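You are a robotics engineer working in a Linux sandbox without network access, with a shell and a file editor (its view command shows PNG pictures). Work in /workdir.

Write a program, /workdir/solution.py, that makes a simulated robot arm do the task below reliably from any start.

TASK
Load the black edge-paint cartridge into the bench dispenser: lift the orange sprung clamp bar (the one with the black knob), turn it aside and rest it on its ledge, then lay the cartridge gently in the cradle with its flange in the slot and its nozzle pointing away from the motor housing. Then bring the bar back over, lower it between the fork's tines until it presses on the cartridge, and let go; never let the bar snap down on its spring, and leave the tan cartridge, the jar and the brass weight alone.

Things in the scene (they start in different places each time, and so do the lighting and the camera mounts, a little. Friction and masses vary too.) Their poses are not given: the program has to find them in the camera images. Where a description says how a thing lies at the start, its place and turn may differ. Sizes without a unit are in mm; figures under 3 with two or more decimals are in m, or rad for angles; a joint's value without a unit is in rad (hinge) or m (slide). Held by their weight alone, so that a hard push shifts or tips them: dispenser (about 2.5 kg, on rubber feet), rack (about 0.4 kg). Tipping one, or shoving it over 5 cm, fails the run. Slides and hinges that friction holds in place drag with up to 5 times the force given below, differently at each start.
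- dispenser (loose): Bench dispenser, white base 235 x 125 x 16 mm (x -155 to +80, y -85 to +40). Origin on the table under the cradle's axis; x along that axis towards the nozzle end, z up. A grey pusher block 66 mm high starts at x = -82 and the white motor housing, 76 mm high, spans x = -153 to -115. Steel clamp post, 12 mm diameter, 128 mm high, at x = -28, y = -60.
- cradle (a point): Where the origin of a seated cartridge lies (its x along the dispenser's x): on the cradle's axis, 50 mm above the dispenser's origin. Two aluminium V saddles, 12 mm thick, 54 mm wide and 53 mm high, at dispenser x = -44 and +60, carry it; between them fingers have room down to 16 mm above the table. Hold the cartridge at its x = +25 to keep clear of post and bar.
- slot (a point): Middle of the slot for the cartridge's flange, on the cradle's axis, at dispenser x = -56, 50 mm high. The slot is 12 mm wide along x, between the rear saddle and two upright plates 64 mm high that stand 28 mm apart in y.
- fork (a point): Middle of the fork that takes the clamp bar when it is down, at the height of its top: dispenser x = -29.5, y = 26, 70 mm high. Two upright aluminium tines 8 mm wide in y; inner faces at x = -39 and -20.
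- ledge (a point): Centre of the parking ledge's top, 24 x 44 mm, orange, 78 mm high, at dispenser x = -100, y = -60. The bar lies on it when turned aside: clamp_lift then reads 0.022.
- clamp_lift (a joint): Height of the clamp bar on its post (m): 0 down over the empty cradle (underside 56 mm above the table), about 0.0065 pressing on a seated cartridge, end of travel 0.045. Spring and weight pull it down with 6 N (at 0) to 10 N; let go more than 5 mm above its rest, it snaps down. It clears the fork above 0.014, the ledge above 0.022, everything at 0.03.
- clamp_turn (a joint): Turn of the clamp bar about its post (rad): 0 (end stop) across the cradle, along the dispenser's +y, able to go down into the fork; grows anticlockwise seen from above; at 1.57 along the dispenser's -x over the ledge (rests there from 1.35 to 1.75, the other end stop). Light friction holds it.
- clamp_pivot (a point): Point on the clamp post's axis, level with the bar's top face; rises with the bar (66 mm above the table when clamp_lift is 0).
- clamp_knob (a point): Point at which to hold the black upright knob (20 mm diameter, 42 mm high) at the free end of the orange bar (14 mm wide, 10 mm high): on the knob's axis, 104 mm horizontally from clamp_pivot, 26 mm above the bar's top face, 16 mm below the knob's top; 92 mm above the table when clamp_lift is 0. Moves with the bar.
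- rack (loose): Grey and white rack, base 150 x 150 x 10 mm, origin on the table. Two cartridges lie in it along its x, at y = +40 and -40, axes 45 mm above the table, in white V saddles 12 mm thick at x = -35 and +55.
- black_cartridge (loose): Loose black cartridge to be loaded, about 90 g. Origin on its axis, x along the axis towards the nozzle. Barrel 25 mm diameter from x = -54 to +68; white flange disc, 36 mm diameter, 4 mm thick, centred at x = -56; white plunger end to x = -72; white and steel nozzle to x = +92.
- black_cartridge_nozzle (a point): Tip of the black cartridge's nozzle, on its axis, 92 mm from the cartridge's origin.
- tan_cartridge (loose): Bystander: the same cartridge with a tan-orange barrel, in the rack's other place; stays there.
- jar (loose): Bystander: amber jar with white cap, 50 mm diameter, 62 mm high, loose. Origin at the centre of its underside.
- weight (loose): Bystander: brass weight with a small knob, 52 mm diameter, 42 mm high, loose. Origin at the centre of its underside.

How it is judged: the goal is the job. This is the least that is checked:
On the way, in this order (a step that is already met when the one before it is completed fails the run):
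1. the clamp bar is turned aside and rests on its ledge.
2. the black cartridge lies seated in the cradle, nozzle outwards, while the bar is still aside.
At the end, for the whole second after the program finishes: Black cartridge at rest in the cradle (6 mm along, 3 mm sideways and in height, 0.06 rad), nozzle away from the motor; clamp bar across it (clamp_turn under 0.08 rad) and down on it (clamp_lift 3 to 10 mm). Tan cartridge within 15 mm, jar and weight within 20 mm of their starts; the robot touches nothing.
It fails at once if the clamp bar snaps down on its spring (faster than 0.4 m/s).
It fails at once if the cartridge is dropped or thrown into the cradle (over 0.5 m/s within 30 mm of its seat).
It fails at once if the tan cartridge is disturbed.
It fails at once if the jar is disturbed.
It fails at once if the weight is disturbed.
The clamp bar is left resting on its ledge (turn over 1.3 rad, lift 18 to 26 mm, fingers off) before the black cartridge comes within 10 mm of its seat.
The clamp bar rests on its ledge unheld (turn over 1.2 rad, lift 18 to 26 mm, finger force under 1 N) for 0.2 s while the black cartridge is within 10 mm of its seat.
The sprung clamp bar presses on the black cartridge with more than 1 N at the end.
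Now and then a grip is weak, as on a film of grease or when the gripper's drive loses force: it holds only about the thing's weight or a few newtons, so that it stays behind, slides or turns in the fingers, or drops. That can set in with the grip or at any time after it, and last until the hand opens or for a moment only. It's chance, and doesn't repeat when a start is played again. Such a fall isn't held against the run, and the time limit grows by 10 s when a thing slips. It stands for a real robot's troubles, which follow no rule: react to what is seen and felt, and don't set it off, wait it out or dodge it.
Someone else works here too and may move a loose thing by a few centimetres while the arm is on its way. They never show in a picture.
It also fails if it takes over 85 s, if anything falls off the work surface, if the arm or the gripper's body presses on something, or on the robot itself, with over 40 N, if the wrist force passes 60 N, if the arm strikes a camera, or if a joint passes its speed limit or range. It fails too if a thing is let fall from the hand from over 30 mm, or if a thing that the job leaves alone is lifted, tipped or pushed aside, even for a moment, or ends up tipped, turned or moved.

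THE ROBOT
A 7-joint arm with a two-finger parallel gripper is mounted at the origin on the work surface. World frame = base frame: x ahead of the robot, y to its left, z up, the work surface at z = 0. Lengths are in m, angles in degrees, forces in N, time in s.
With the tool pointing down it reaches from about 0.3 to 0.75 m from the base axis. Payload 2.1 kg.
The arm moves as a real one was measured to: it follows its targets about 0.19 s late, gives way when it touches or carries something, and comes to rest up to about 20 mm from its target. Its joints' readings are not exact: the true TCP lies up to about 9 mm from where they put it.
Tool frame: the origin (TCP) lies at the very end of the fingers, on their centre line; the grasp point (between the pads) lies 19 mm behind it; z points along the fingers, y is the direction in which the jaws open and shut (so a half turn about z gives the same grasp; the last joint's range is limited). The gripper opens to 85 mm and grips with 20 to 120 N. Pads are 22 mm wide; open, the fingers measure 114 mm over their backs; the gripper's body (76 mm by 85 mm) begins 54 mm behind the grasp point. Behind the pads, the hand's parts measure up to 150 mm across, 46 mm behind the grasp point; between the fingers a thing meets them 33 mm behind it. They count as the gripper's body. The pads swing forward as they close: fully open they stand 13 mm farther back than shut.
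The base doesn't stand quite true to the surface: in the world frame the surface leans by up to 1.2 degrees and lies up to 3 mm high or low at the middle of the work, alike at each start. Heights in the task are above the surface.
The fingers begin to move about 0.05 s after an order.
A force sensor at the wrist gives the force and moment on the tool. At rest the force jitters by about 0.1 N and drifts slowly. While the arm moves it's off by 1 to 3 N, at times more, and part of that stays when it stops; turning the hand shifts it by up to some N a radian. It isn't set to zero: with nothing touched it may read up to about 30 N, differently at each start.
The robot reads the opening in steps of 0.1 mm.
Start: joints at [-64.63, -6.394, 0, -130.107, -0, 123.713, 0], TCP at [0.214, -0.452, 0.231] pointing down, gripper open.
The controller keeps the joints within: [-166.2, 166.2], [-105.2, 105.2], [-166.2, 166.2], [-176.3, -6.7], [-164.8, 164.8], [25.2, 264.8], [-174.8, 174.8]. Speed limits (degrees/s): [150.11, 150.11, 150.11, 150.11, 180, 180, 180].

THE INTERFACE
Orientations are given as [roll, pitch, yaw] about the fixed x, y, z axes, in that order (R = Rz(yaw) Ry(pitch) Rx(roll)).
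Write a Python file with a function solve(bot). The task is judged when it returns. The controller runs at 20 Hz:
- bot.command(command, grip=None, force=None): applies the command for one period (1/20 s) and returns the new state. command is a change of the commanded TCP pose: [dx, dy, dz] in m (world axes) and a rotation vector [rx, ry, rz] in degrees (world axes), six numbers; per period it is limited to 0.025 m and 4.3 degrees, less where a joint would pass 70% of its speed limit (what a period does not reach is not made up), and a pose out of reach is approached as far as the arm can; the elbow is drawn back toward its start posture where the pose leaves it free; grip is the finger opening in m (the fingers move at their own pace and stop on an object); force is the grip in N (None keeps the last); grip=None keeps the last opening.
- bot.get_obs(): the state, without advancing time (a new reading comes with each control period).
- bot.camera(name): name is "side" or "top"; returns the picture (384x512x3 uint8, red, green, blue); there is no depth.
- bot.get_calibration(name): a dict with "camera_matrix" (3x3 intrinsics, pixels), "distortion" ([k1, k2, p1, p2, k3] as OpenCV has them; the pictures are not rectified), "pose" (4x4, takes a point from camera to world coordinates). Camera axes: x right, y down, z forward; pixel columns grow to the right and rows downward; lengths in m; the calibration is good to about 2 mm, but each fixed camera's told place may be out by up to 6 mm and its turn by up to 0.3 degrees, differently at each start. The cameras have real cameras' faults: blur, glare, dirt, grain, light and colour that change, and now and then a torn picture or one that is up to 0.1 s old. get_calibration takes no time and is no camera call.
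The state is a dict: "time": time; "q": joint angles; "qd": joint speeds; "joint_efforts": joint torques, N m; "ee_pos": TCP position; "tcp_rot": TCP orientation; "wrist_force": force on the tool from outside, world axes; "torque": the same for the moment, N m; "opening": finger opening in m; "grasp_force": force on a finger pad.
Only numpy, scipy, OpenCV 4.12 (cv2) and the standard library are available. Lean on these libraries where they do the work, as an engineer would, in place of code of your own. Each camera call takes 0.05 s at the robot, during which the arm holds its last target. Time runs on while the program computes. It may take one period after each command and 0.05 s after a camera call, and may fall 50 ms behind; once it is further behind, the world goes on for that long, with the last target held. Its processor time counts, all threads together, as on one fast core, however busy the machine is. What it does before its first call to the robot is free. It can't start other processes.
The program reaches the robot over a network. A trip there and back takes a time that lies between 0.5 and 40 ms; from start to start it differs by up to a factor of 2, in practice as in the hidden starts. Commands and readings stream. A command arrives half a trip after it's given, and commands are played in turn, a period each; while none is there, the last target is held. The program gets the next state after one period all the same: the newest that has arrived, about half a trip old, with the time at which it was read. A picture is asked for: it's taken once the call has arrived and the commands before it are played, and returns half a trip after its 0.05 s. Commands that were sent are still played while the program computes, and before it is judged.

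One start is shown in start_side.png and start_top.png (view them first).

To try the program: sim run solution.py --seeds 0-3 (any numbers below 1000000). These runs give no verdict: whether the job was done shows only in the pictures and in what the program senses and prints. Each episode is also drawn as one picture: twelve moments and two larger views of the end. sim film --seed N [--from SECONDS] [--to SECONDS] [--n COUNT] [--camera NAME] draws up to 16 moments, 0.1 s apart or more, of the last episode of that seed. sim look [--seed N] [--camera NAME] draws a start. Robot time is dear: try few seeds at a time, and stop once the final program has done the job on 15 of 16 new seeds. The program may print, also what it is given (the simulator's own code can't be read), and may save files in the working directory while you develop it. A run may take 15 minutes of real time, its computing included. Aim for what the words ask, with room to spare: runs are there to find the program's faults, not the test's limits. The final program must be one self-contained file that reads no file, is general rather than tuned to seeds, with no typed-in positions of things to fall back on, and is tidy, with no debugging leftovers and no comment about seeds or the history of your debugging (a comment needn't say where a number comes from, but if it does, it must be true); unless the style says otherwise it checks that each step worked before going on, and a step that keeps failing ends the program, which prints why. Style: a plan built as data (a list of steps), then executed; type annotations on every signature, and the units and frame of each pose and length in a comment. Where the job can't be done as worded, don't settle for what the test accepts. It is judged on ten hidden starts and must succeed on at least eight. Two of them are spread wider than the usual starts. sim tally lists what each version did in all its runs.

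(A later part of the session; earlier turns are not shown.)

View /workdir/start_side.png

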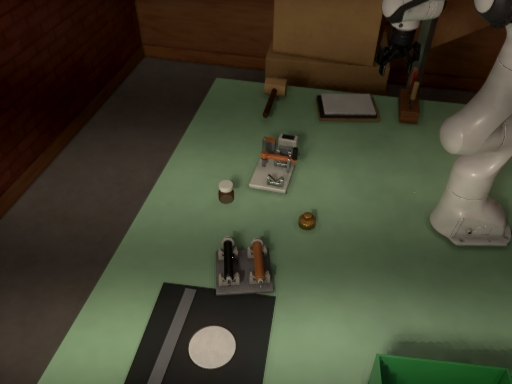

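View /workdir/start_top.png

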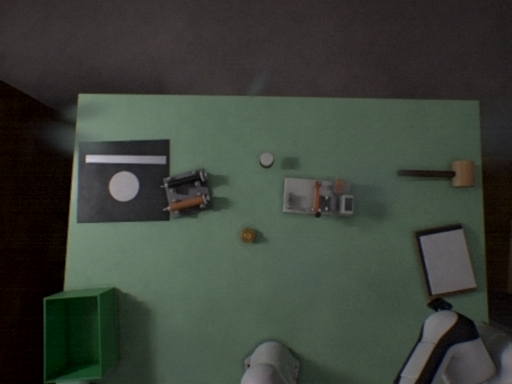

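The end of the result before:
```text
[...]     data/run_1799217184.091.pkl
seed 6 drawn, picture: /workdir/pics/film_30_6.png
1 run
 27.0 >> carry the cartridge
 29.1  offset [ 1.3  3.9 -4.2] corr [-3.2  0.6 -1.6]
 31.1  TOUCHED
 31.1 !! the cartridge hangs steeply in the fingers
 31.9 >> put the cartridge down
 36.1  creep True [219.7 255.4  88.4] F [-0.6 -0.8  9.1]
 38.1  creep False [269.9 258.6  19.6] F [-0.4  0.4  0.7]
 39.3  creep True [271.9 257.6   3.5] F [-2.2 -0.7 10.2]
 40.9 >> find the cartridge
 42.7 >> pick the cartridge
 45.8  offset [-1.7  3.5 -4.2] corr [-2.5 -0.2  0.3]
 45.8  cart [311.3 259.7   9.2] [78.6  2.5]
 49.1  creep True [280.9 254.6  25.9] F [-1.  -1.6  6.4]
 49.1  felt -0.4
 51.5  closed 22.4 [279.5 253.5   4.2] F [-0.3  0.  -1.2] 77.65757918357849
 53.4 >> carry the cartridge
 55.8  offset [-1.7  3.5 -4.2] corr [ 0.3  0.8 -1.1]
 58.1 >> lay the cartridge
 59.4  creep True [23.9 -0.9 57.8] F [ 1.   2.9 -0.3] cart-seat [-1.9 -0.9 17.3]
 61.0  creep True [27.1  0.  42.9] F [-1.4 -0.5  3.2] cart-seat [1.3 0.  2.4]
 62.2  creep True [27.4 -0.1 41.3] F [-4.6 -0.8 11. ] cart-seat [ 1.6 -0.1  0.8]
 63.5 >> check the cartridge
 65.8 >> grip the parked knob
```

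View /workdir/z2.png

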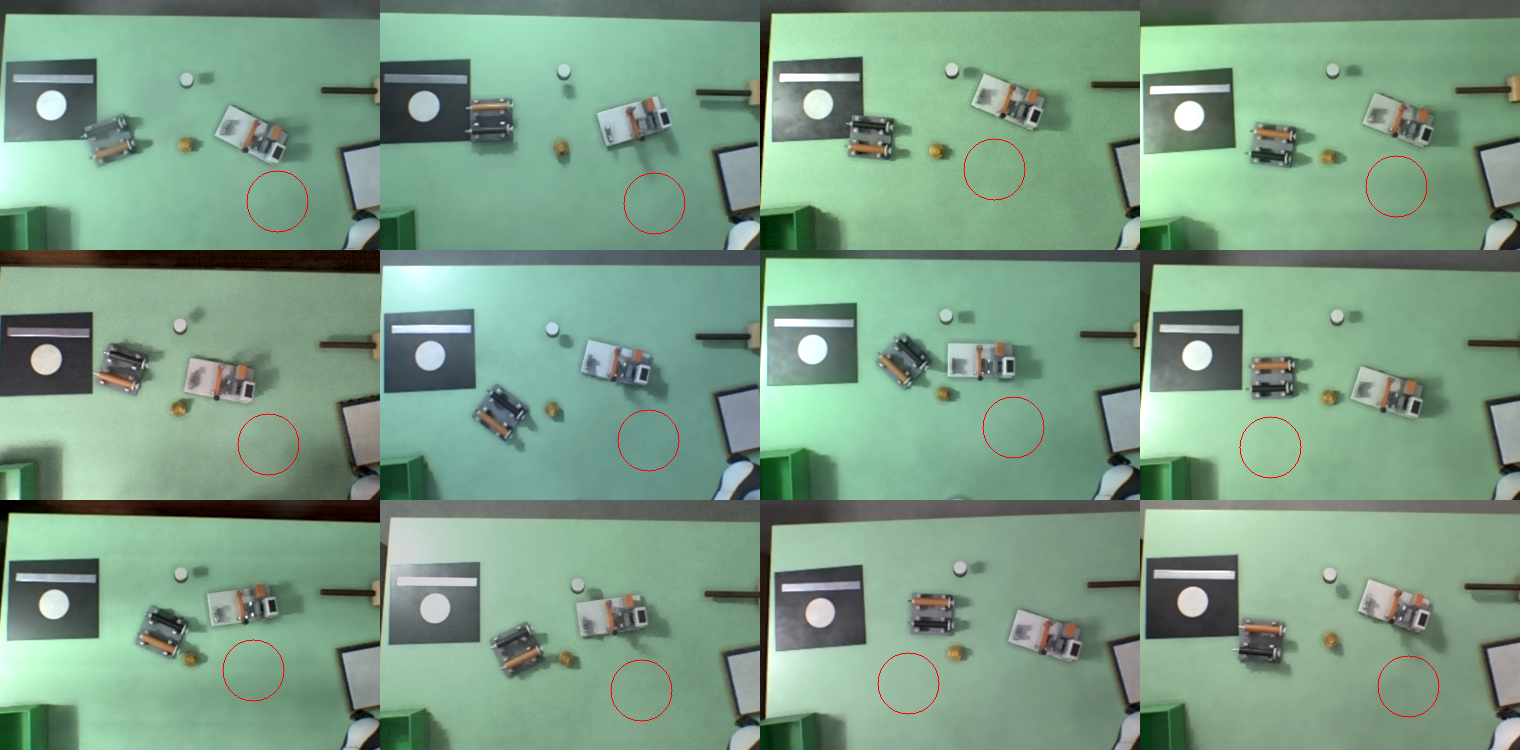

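```bash
cd /workdir; wc solution.py; sed -n '/- the job$/,$p' solution.py | head -420
```

```text
 1476  9040 74446 solution.py
# ---------------------------------------------------------------- the job

LOOKOUT = np.array([0.33, 0.0, 0.26])  # arm frame, m: a TCP here is out of both cameras' way
TRAVEL_HEIGHT = 155 * MM  # TCP above the table: clears the post and the parked knob
CARRY_HEIGHT = 185 * MM   # the same with the cartridge: clears the jar even if that hangs down
BACK_OFF = 5 * MM         # after an unexpected touch
OPEN = 60 * MM            # finger opening around the knob or the barrel
KNOB_GRIP, BARREL_GRIP = 60.0, 80.0  # N
KNOB_WIDTH, BARREL_WIDTH = 18.5 * MM, 22.5 * MM  # openings as read with the pads pressed in
WIDTH_TOLERANCE = 4 * MM
KNOB_HOLD = 12 * MM       # TCP above the bar's top while it holds the knob
SWING_LIFT = 35 * MM      # clamp_lift for turning the bar
LEDGE_TURN, LEDGE_LIFT, CLAMPED_LIFT = 1.56, 22 * MM, 6.5 * MM
SPRING = 7.0              # N with which the bar pulls down, roughly
BARREL_RADIUS = 12.5 * MM
LYING_HEIGHT, LYING_PITCH = 15.5 * MM, 0.044  # of a cartridge that lies on the table
GRASP_ALONG = 25 * MM     # grasp point on the cartridge's x
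GRASP_DEPTH = {"rack": 17 * MM, "loose": 10 * MM}  # TCP below the cartridge's axis
# From its seat (dispenser frame, m): here the flange clears the saddle but faces the plates.
PROBE_START = np.array([7.0, 0.0, 17.0]) * MM
STEEP = 36 * MM           # a cartridge that touches higher above its seat is regrasped
ON_SADDLE = 8 * MM        # how much higher than seated the flange rests on the rear saddle
FLANGE_PLAY = 3.5 * MM    # from the plates to about the slot's middle
HELD = ("hand", "hanging")  # places of the cartridge in which the fingers hold it


class Job:
    """What is known about the scene, and the steps that change it."""

    def __init__(self, bot: Any) -> None:
        self.bot = bot
        self.arm = Arm(bot)
        self.calibration = {name: bot.get_calibration(name) for name in ("side", "top")}
        self.dispenser = np.zeros(6)  # states, world frame
        self.rack = np.zeros(7)
        self.cartridge = np.zeros(5)
        self.first_views: dict[str, View] = {}
        self.first_scene: Scene = []
        self.dispenser_view: View | None = None  # shows the dispenser at its present place
        self.looks: dict[str, Looks] = {}
        # World minus arm coordinates of the TCP (m), near the dispenser and where it picks.
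        self.offset = np.zeros(3)
        self.pick_offset = np.zeros(3)
        self.offset_felt = False      # whether touch has fixed `offset` along the line of sight
        # Of the cartridge: rack, hand, hanging, laid (not yet checked), seated, loose or lost.
        self.place = "rack"
        self.held = np.eye(4)         # the held cartridge's pose in the tool frame
        self.holds_knob = False
        self.bar_known = True         # False after the bar may have got away
        self.knob_level = 0.0         # arm z of the TCP (m) at which the held bar has lift 0
        self.felt_lift = 0.0          # m at which the bar last came to rest
        self.drag = 0.0               # N against the last turn of the bar

    # ------------------------------------------------------------ seeing

    def look(self, camera: str = "side") -> View:
        """Take pictures with the arm at rest."""
        view = View(self.calibration[camera], [self.bot.camera(camera) for _ in range(3)])
        self.arm.state = self.bot.get_obs()
        return view

    def tool_pose(self, position: Array) -> Array:
        """4x4 world pose of the tool in its present orientation, the TCP at `position` (m)."""
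        pose = frame(position)
        pose[:3, :3] = self.arm.rotation.as_matrix()
        return pose

    def around_hand(self, tcp: Array) -> Scene:
        """The wrist, and the room that a held cartridge may take up, for a TCP (world frame, m)."""
        pose = self.tool_pose(tcp)
        scene = [(WRIST, pose)]
        if self.place == "hand":
            grasp = GRASP_ALONG * heading(0.0)
            scene += [(BLACK_CARTRIDGE, pose @ self.held @ frame(grasp, 0, -droop) @ frame(-grasp))
                      for droop in (0.0, 0.3)]
        return scene

    def line_of_sight(self) -> Array:
        """Unit vector from the side camera to the TCP (world frame)."""
        ray = self.arm.position - np.array(self.calibration["side"]["pose"])[:3, 3]
        return ray / np.linalg.norm(ray)

    def look_past_hand(self, offset: Array) -> View:
        """A side picture with the hand masked; `offset` is world minus arm coordinates (m)."""
        view, tcp = self.look(), self.arm.position + offset
        view.hide([(gripper(self.arm.opening), self.tool_pose(tcp))] + self.around_hand(tcp))
        return view

    def sight_hand(self, offset: Array, reach: float) -> tuple[View, Array]:
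        """As `look_past_hand`, and find the hand within `reach` (m) of where `offset` puts it.

        Also returns the correction of `offset` across the line of sight (m).
        """
        view = self.look()
        expected = np.append(self.arm.position + offset, 0.0)
        fingers = gripper(self.arm.opening)

        def model(state: Array) -> Scene:
            return [(fingers, self.tool_pose(state[:3]))]

        view.hide(self.around_hand(expected[:3]))
        score, found = view.search(model, [expected], around(expected, reach))[0]
        if score < RECOGNISED:
            raise StepFailed("the hand is not to be seen")
        view.hide(self.around_hand(found[:3]))
        found = refine([view], model, found, {X: 1.5 * MM, Y: 2 * MM})
        view.hide(model(found))
        shift, ray = (found - expected)[:3], self.line_of_sight()
        return view, shift - ray * (shift @ ray)

    def seat(self) -> Array:
        """4x4 world pose of a seated cartridge."""
        return frame(self.dispenser[:3], self.dispenser[YAW]) @ frame(SEAT)

    def loaded_dispenser(self, state: Array) -> Scene:
        """The dispenser, with the cartridge if that is in its cradle."""
        scene = dispenser_model(state)
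        if self.place in ("laid", "seated"):
            scene.append((BLACK_CARTRIDGE, scene[0][1] @ frame(SEAT)))
        return scene

    def see_dispenser(self, view: View) -> None:
        """Follow the dispenser if it has been moved."""
        if not view.still_shows(self.dispenser_view, dispenser_model(self.dispenser)):
            self.dispenser = track(view, self.loaded_dispenser, self.dispenser, PLANAR,
                                   self.looks["dispenser"], "dispenser")
            self.dispenser_view = view

    def see_bar(self, view: View) -> None:
        """Measure the bar's turn and lift."""
        turns = np.unique(np.clip(self.dispenser[TURN] + np.arange(-3, 4) * 0.1, 0, 1.75))
        guesses = [changed(self.dispenser, {TURN: turn, LIFT: lift})
                   for turn in turns for lift in np.linspace(0, LEDGE_LIFT, 3)]
        best = view.search(self.loaded_dispenser, guesses, around(self.dispenser, 2 * MM))[0][1]
        best[:TURN] = self.dispenser[:TURN]
        best = refine([view], self.loaded_dispenser, best, {**PLANAR, **BAR_ENTRIES})
        self.dispenser[TURN:] = best[TURN:]

    def see_cartridge(self, view: View) -> None:
        """Measure the place of the cartridge that is to be picked."""
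        place, self.place = self.place, "lost"
        if place == "rack":
            self.rack = track(view, rack_model, self.rack, RACK_ENTRIES, self.looks["rack"], "rack")
            self.cartridge = self.racked_cartridge()
        else:
            self.cartridge = track(view, cartridge_model, self.cartridge, PLANAR, None, "cartridge")
        self.place = place

    def racked_cartridge(self) -> Array:
        """The black cartridge's state according to the rack's."""
        return np.r_[rack_model(self.rack)[1][1][:3, 3], self.rack[YAW], 0.0]

    def seated_cartridge(self) -> Array:
        """The state that a seated cartridge has."""
        return np.r_[self.seat()[:3, 3], self.dispenser[YAW], 0.0]

    def survey(self) -> None:
        """Find the dispenser and the rack in both cameras."""
        self.arm.grip = (OPEN, KNOB_GRIP)
        self.arm.step()
        top, side = self.look("top"), self.look("side")
        self.dispenser, first_miss = locate(side, top, dispenser_model, [[0, 0]], PLANAR,
                                            "dispenser")
        self.rack, second_miss = locate(side, top, rack_model, [[1, 0, 0], [-1, 0, 0]],
                                        RACK_ENTRIES, "rack")
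        self.cartridge = self.racked_cartridge()
        # Shift the top camera so that it agrees with the side camera.
        self.calibration["top"] = {**self.calibration["top"],
                                   "pose": frame((first_miss + second_miss) / 2) @ top.pose}
        self.looks = {"dispenser": side.looks(dispenser_model(self.dispenser)),
                      "rack": side.looks(rack_model(self.rack))}
        self.first_views, self.dispenser_view = {"side": side, "top": top}, side
        self.first_scene = dispenser_model(self.dispenser) + rack_model(self.rack)

    # ------------------------------------------------------------ moving

    def on_dispenser(self, point: Array) -> Array:
        """A point of the dispenser frame in the arm frame (m)."""
        return apply(frame(self.dispenser[:3], self.dispenser[YAW]), point) - self.offset

    def travel_level(self) -> float:
        """Arm z (m) of the TCP for moves across the table."""
        return self.on_dispenser((CARRY_HEIGHT if self.place in HELD else TRAVEL_HEIGHT) * UP)[2]

    def rise(self, speed: float = 0.15) -> None:
        """Go straight up to the travel level at `speed` (m/s)."""
        if self.arm.goal[2] < self.travel_level() - 20 * MM:
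            self.arm.move(np.append(self.arm.goal[:2], self.travel_level()), speed=speed)

    def travel(self, point: Array, yaw: float, tilt: float = 0.0) -> None:
        """Go to the travel level above a point (arm frame, m), unless the TCP is about there."""
        self.rise()
        arm, goal = self.arm, np.append(point[:2], self.travel_level())
        if (np.linalg.norm((goal - arm.goal)[:2]) > 5 * MM
                or np.hypot(yaw - arm.yaw, tilt - arm.tilt) > 0.03):
            arm.move(goal, yaw, tilt)

    def descend(self, hover: View, scene: Scene, offset: Array, goal: Array, yaw: float,
                tilt: float = 0.0) -> bool:
        """Go down to `goal` (arm frame, m); True if a touch ended the way early,
        after which the hand has backed off by BACK_OFF.

        Fails if the scene has been moved since the `hover` picture.
        """
        arm = self.arm
        self.travel(goal, yaw, tilt)
        arm.tare()
        touched = arm.move(goal, yaw, tilt, speed=0.08, bump=20.0, stop=lambda: arm.force[2] > 3.0)
        if touched:
            arm.move(arm.goal + BACK_OFF * UP, bump=20.0)
        if not self.look_past_hand(offset).still_shows(hover, scene):
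            raise StepFailed("things were moved while the hand came down")
        return touched

    def feel_height(self, expected: float) -> float:
        """Touch down with the fingertips; returns how far above `expected` (arm z, m) that was."""
        arm = self.arm
        arm.tare()
        if not arm.creep(-UP, 35 * MM, 0.018, lambda: arm.force[2] > 2.0):
            raise StepFailed("the fingertips met nothing")
        return arm.position[2] + pad_setback(arm.opening) - expected

    def along_sight(self, height: float) -> Array:
        """The shift (m) along the side camera's line of sight that rises by `height` (m)."""
        ray = self.line_of_sight()
        return ray * height / ray[2]

    def wrist_yaw(self, yaw: float, stations: Sequence[tuple[Array, float]]) -> float:
        """The nearest tool yaw, equal to `yaw` up to half turns, that suits the last joint.

        Each station is a place to be reached (arm frame, m) and the turn (rad) made by then.
        """
        def cost(option: float) -> float:
            joint = max(abs(np.arctan2(place[1], place[0]) - option - turn)
                        for place, turn in stations)
            return abs(option - self.arm.yaw) + 100 * max(0.0, joint - 2.5)

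        return min(wrap(yaw) + np.pi * np.arange(-2, 3), key=cost)

    # ------------------------------------------------------------ the clamp bar

    def bar_direction(self) -> Array:
        """Unit vector from the post to the knob (world and arm frame)."""
        return heading(self.dispenser[YAW] + np.pi / 2 + self.dispenser[TURN])

    def knob_foot(self) -> Array:
        """Where the knob's axis meets the bar's top (arm frame, m)."""
        top = PIVOT + (BAR_TOP + self.dispenser[LIFT]) * UP
        return self.on_dispenser(top) + KNOB_RADIUS * self.bar_direction()

    def knob_yaw(self, final_turn: float) -> float:
        """Tool yaw (arm frame) with the jaws along the bar, fit to turn it to `final_turn`."""
        foot, turn = self.knob_foot(), self.dispenser[TURN]
        return self.wrist_yaw(self.dispenser[YAW] + turn, [(foot, 0), (foot, final_turn - turn)])

    def on_knob(self) -> bool:
        """Whether the fingers stand a knob's width apart."""
        return abs(self.arm.opening - KNOB_WIDTH) < WIDTH_TOLERANCE

    def carries_bar(self) -> bool:
        """Whether the fingers are on the knob and bear the raised bar's spring."""
        return self.on_knob() and self.arm.force[2] < -5.0

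    def learn_from_knob(self) -> None:
        """The jaws centre the TCP on the knob along the bar: correct the offset by that."""
        radial = self.bar_direction()
        self.offset = self.offset + radial * ((self.knob_foot() - self.arm.position) @ radial)

    def grip_knob(self, final_turn: float) -> None:
        """Take the knob, ready to turn the bar to `final_turn` (rad)."""
        arm = self.arm
        arm.grip = (OPEN, KNOB_GRIP)
        self.travel(self.knob_foot(), self.knob_yaw(final_turn))
        if self.offset_felt:
            view = self.look_past_hand(self.offset)
        else:
            arm.settle(3 * MM)
            view, correction = self.sight_hand(self.offset, 0.04)
            self.offset = self.offset + correction
        self.see_dispenser(view)
        if not self.bar_known:
            self.see_bar(view)
        if self.descend(view, dispenser_model(self.dispenser), self.offset,
                        self.knob_foot() + KNOB_HOLD * UP, self.knob_yaw(final_turn)):
            self.bar_known = False
            if arm.position[2] > self.knob_foot()[2] + KNOB_HOLD + 17 * MM:
                raise StepFailed("a finger came down on the knob")
        if not (self.offset_felt and self.bar_known):
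            excess = self.feel_height(self.knob_foot()[2])
            if self.offset_felt:
                self.dispenser[LIFT] = np.clip(self.dispenser[LIFT] + excess, 0.0, LEDGE_LIFT)
            else:
                self.offset = self.offset - self.along_sight(excess)
            self.offset_felt = self.bar_known = True
            arm.move(self.knob_foot() + KNOB_HOLD * UP, speed=0.05)
        arm.settle(2 * MM, 0.6)
        arm.tare()
        arm.steer_rotation = False
        arm.close(KNOB_GRIP)
        if not self.on_knob():
            self.offset_felt = self.bar_known = False
            raise StepFailed(f"the fingers closed to {arm.opening / MM:.0f} mm, not on the knob")
        self.holds_knob = True
        self.knob_level = arm.position[2] - self.dispenser[LIFT]
        self.learn_from_knob()

    def lift_bar(self) -> None:
        """Raise the bar clear of everything."""
        arm, start = self.arm, self.arm.position[2]
        radial = [(self.bar_direction(), 0.0)]
        arm.lean(SPRING * UP)
        arm.move(np.append(arm.goal[:2], self.knob_level + SWING_LIFT), speed=0.035, bump=20.0,
                 stop=lambda: arm.position[2] > start + 6 * MM and arm.force[2] > -4.0,
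                 yielding=radial)
        arm.wait(0.15, radial)
        if not self.carries_bar():
            raise StepFailed("the knob slipped in the fingers")

    def turn_bar(self, turn: float) -> None:
        """Swing the raised bar to `turn` (rad), the hand turning with it."""
        arm = self.arm
        pivot = self.on_dispenser(PIVOT)
        start, yaw, first = arm.goal - pivot, arm.yaw, self.dispenser[TURN]
        count = int((abs(turn - first) / 0.7 + 0.4) / PERIOD)
        angles = deque([0.0] * LAG, LAG)
        drags = []
        for index in range(count + LAG):
            angles.append(ease((index + 1) / count) * (turn - first))
            self.dispenser[TURN] = first + angles[0]
            radial = self.bar_direction()
            arm.step(pivot + apply(frame((0, 0, 0), angles[-1]), start), yaw + angles[-1],
                     yielding=[(radial, 0.0)])
            drags.append(np.sign(first - turn) * arm.force @ np.cross(UP, radial))
            blocked = np.linalg.norm(arm.force[:2]) > 12.0
            if blocked or not self.carries_bar():
                arm.halt()
                raise StepFailed("the bar is blocked" if blocked else "the knob slipped")
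        arm.halt([self.bar_direction()], keep_force=True)
        self.drag = float(np.clip(np.median(drags[count * 2 // 3:count]), 0.0, 6.0))
        self.learn_from_knob()

    def lower_bar(self) -> float:
        """Lower the bar until something else bears the spring; returns its lift (m)."""
        arm = self.arm
        if not arm.creep(-UP, 48 * MM, 0.022, lambda: arm.force[2] > -1.5,
                         [(self.bar_direction(), 0.0)], keep_force=True):
            raise StepFailed("the bar does not come to rest")
        self.felt_lift = arm.position[2] - self.knob_level
        self.dispenser[LIFT] = np.clip(self.felt_lift, 0.0, LEDGE_LIFT)
        return self.felt_lift

    def release_knob(self) -> None:
        """Take all load off the knob, let go and rise."""
        arm, radial = self.arm, self.bar_direction()
        for _ in range(5):
            arm.wait(0.4, [(UP, 1.5), (radial, 0.0), (np.cross(UP, radial), 0.0)])
            if arm.force[2] > -1.0:
                break
        arm.open(OPEN)
        self.holds_knob, arm.steer_rotation = False, True
        arm.move(np.append(arm.goal[:2], self.travel_level() + 20 * MM))

    def rest_on_ledge(self) -> None:
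        """Put the bar down on its ledge and let go."""
        self.lower_bar()
        self.release_knob()

    def lower_into_fork(self) -> None:
        """Line the bar up at its end stop, lower it onto the cartridge and let go."""
        arm = self.arm
        aside = np.cross(UP, self.bar_direction())
        radial = [(self.bar_direction(), 0.0)]
        for attempt, clearance in enumerate((2 * MM, 3.5 * MM)):  # of the knob from the end stop
            if attempt:  # the bar stands on a tine
                arm.lean(SPRING * UP)
                arm.move(arm.goal + 8 * MM * UP, bump=20.0, yielding=radial)
            if not arm.creep(-aside, 25 * MM, 0.015, lambda: arm.force @ aside > self.drag + 4,
                             radial):
                raise StepFailed("the bar did not meet its end stop")
            self.dispenser[TURN] = 0.0
            arm.move(arm.goal + clearance * aside, yielding=radial)
            if self.lower_bar() < CLAMPED_LIFT + 4 * MM or not self.on_knob():
                break
        self.release_knob()

    def check_bar(self, turns: tuple[float, float], lifts: tuple[float, float]) -> None:
        """See that the free bar's turn (rad) and lift (m) lie within these bounds."""
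        view = self.look_past_hand(self.offset)
        self.see_dispenser(view)
        self.see_bar(view)
        turn, lift = self.dispenser[TURN], self.dispenser[LIFT]
        self.bar_known = turns[0] < turn < turns[1] and lifts[0] < lift < lifts[1]
        if not self.bar_known:
            raise StepFailed(f"the bar is at {turn:.2f} rad and {lift / MM:.0f} mm")
        self.dispenser[LIFT] = np.mean(lifts)

    # ------------------------------------------------------------ the cartridge

    def find_cartridge(self) -> None:
        """Stand back and search the whole workspace for the black cartridge."""
        self.arm.move(LOOKOUT, np.clip(self.arm.yaw, -1.6, 1.6), 0.0)
        views = {name: self.look(name) for name in ("side", "top")}
        self.see_dispenser(views["side"])
        for name, view in views.items():
            view.erase_clutter(self.first_views[name], self.first_scene)
        self.cartridge = seek_cartridge(
            views["side"], views["top"], (self.dispenser[Z] + self.rack[Z]) / 2,
            [self.racked_cartridge(), self.seated_cartridge()], self.cartridge[YAW])
        lowest = self.dispenser[Z] + LYING_HEIGHT
        if self.cartridge[Z] < lowest + 4 * MM:  # on the table, which fixes its height and pitch
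            pixel = views["side"].project(self.cartridge[None, :3])[0]
            self.cartridge[:3] = views["side"].on_plane(pixel, lowest)
            self.cartridge[PITCH] = LYING_PITCH

        def near(pose: Array, tolerance: float) -> bool:
            miss = np.linalg.inv(pose) @ cartridge_model(self.cartridge)[0][1]
            return np.linalg.norm(miss[:3, 3]) < tolerance and miss[0, 0] > np.cos(0.1)

        self.place = "loose"
        if near(rack_model(self.rack)[1][1], 15 * MM):
```

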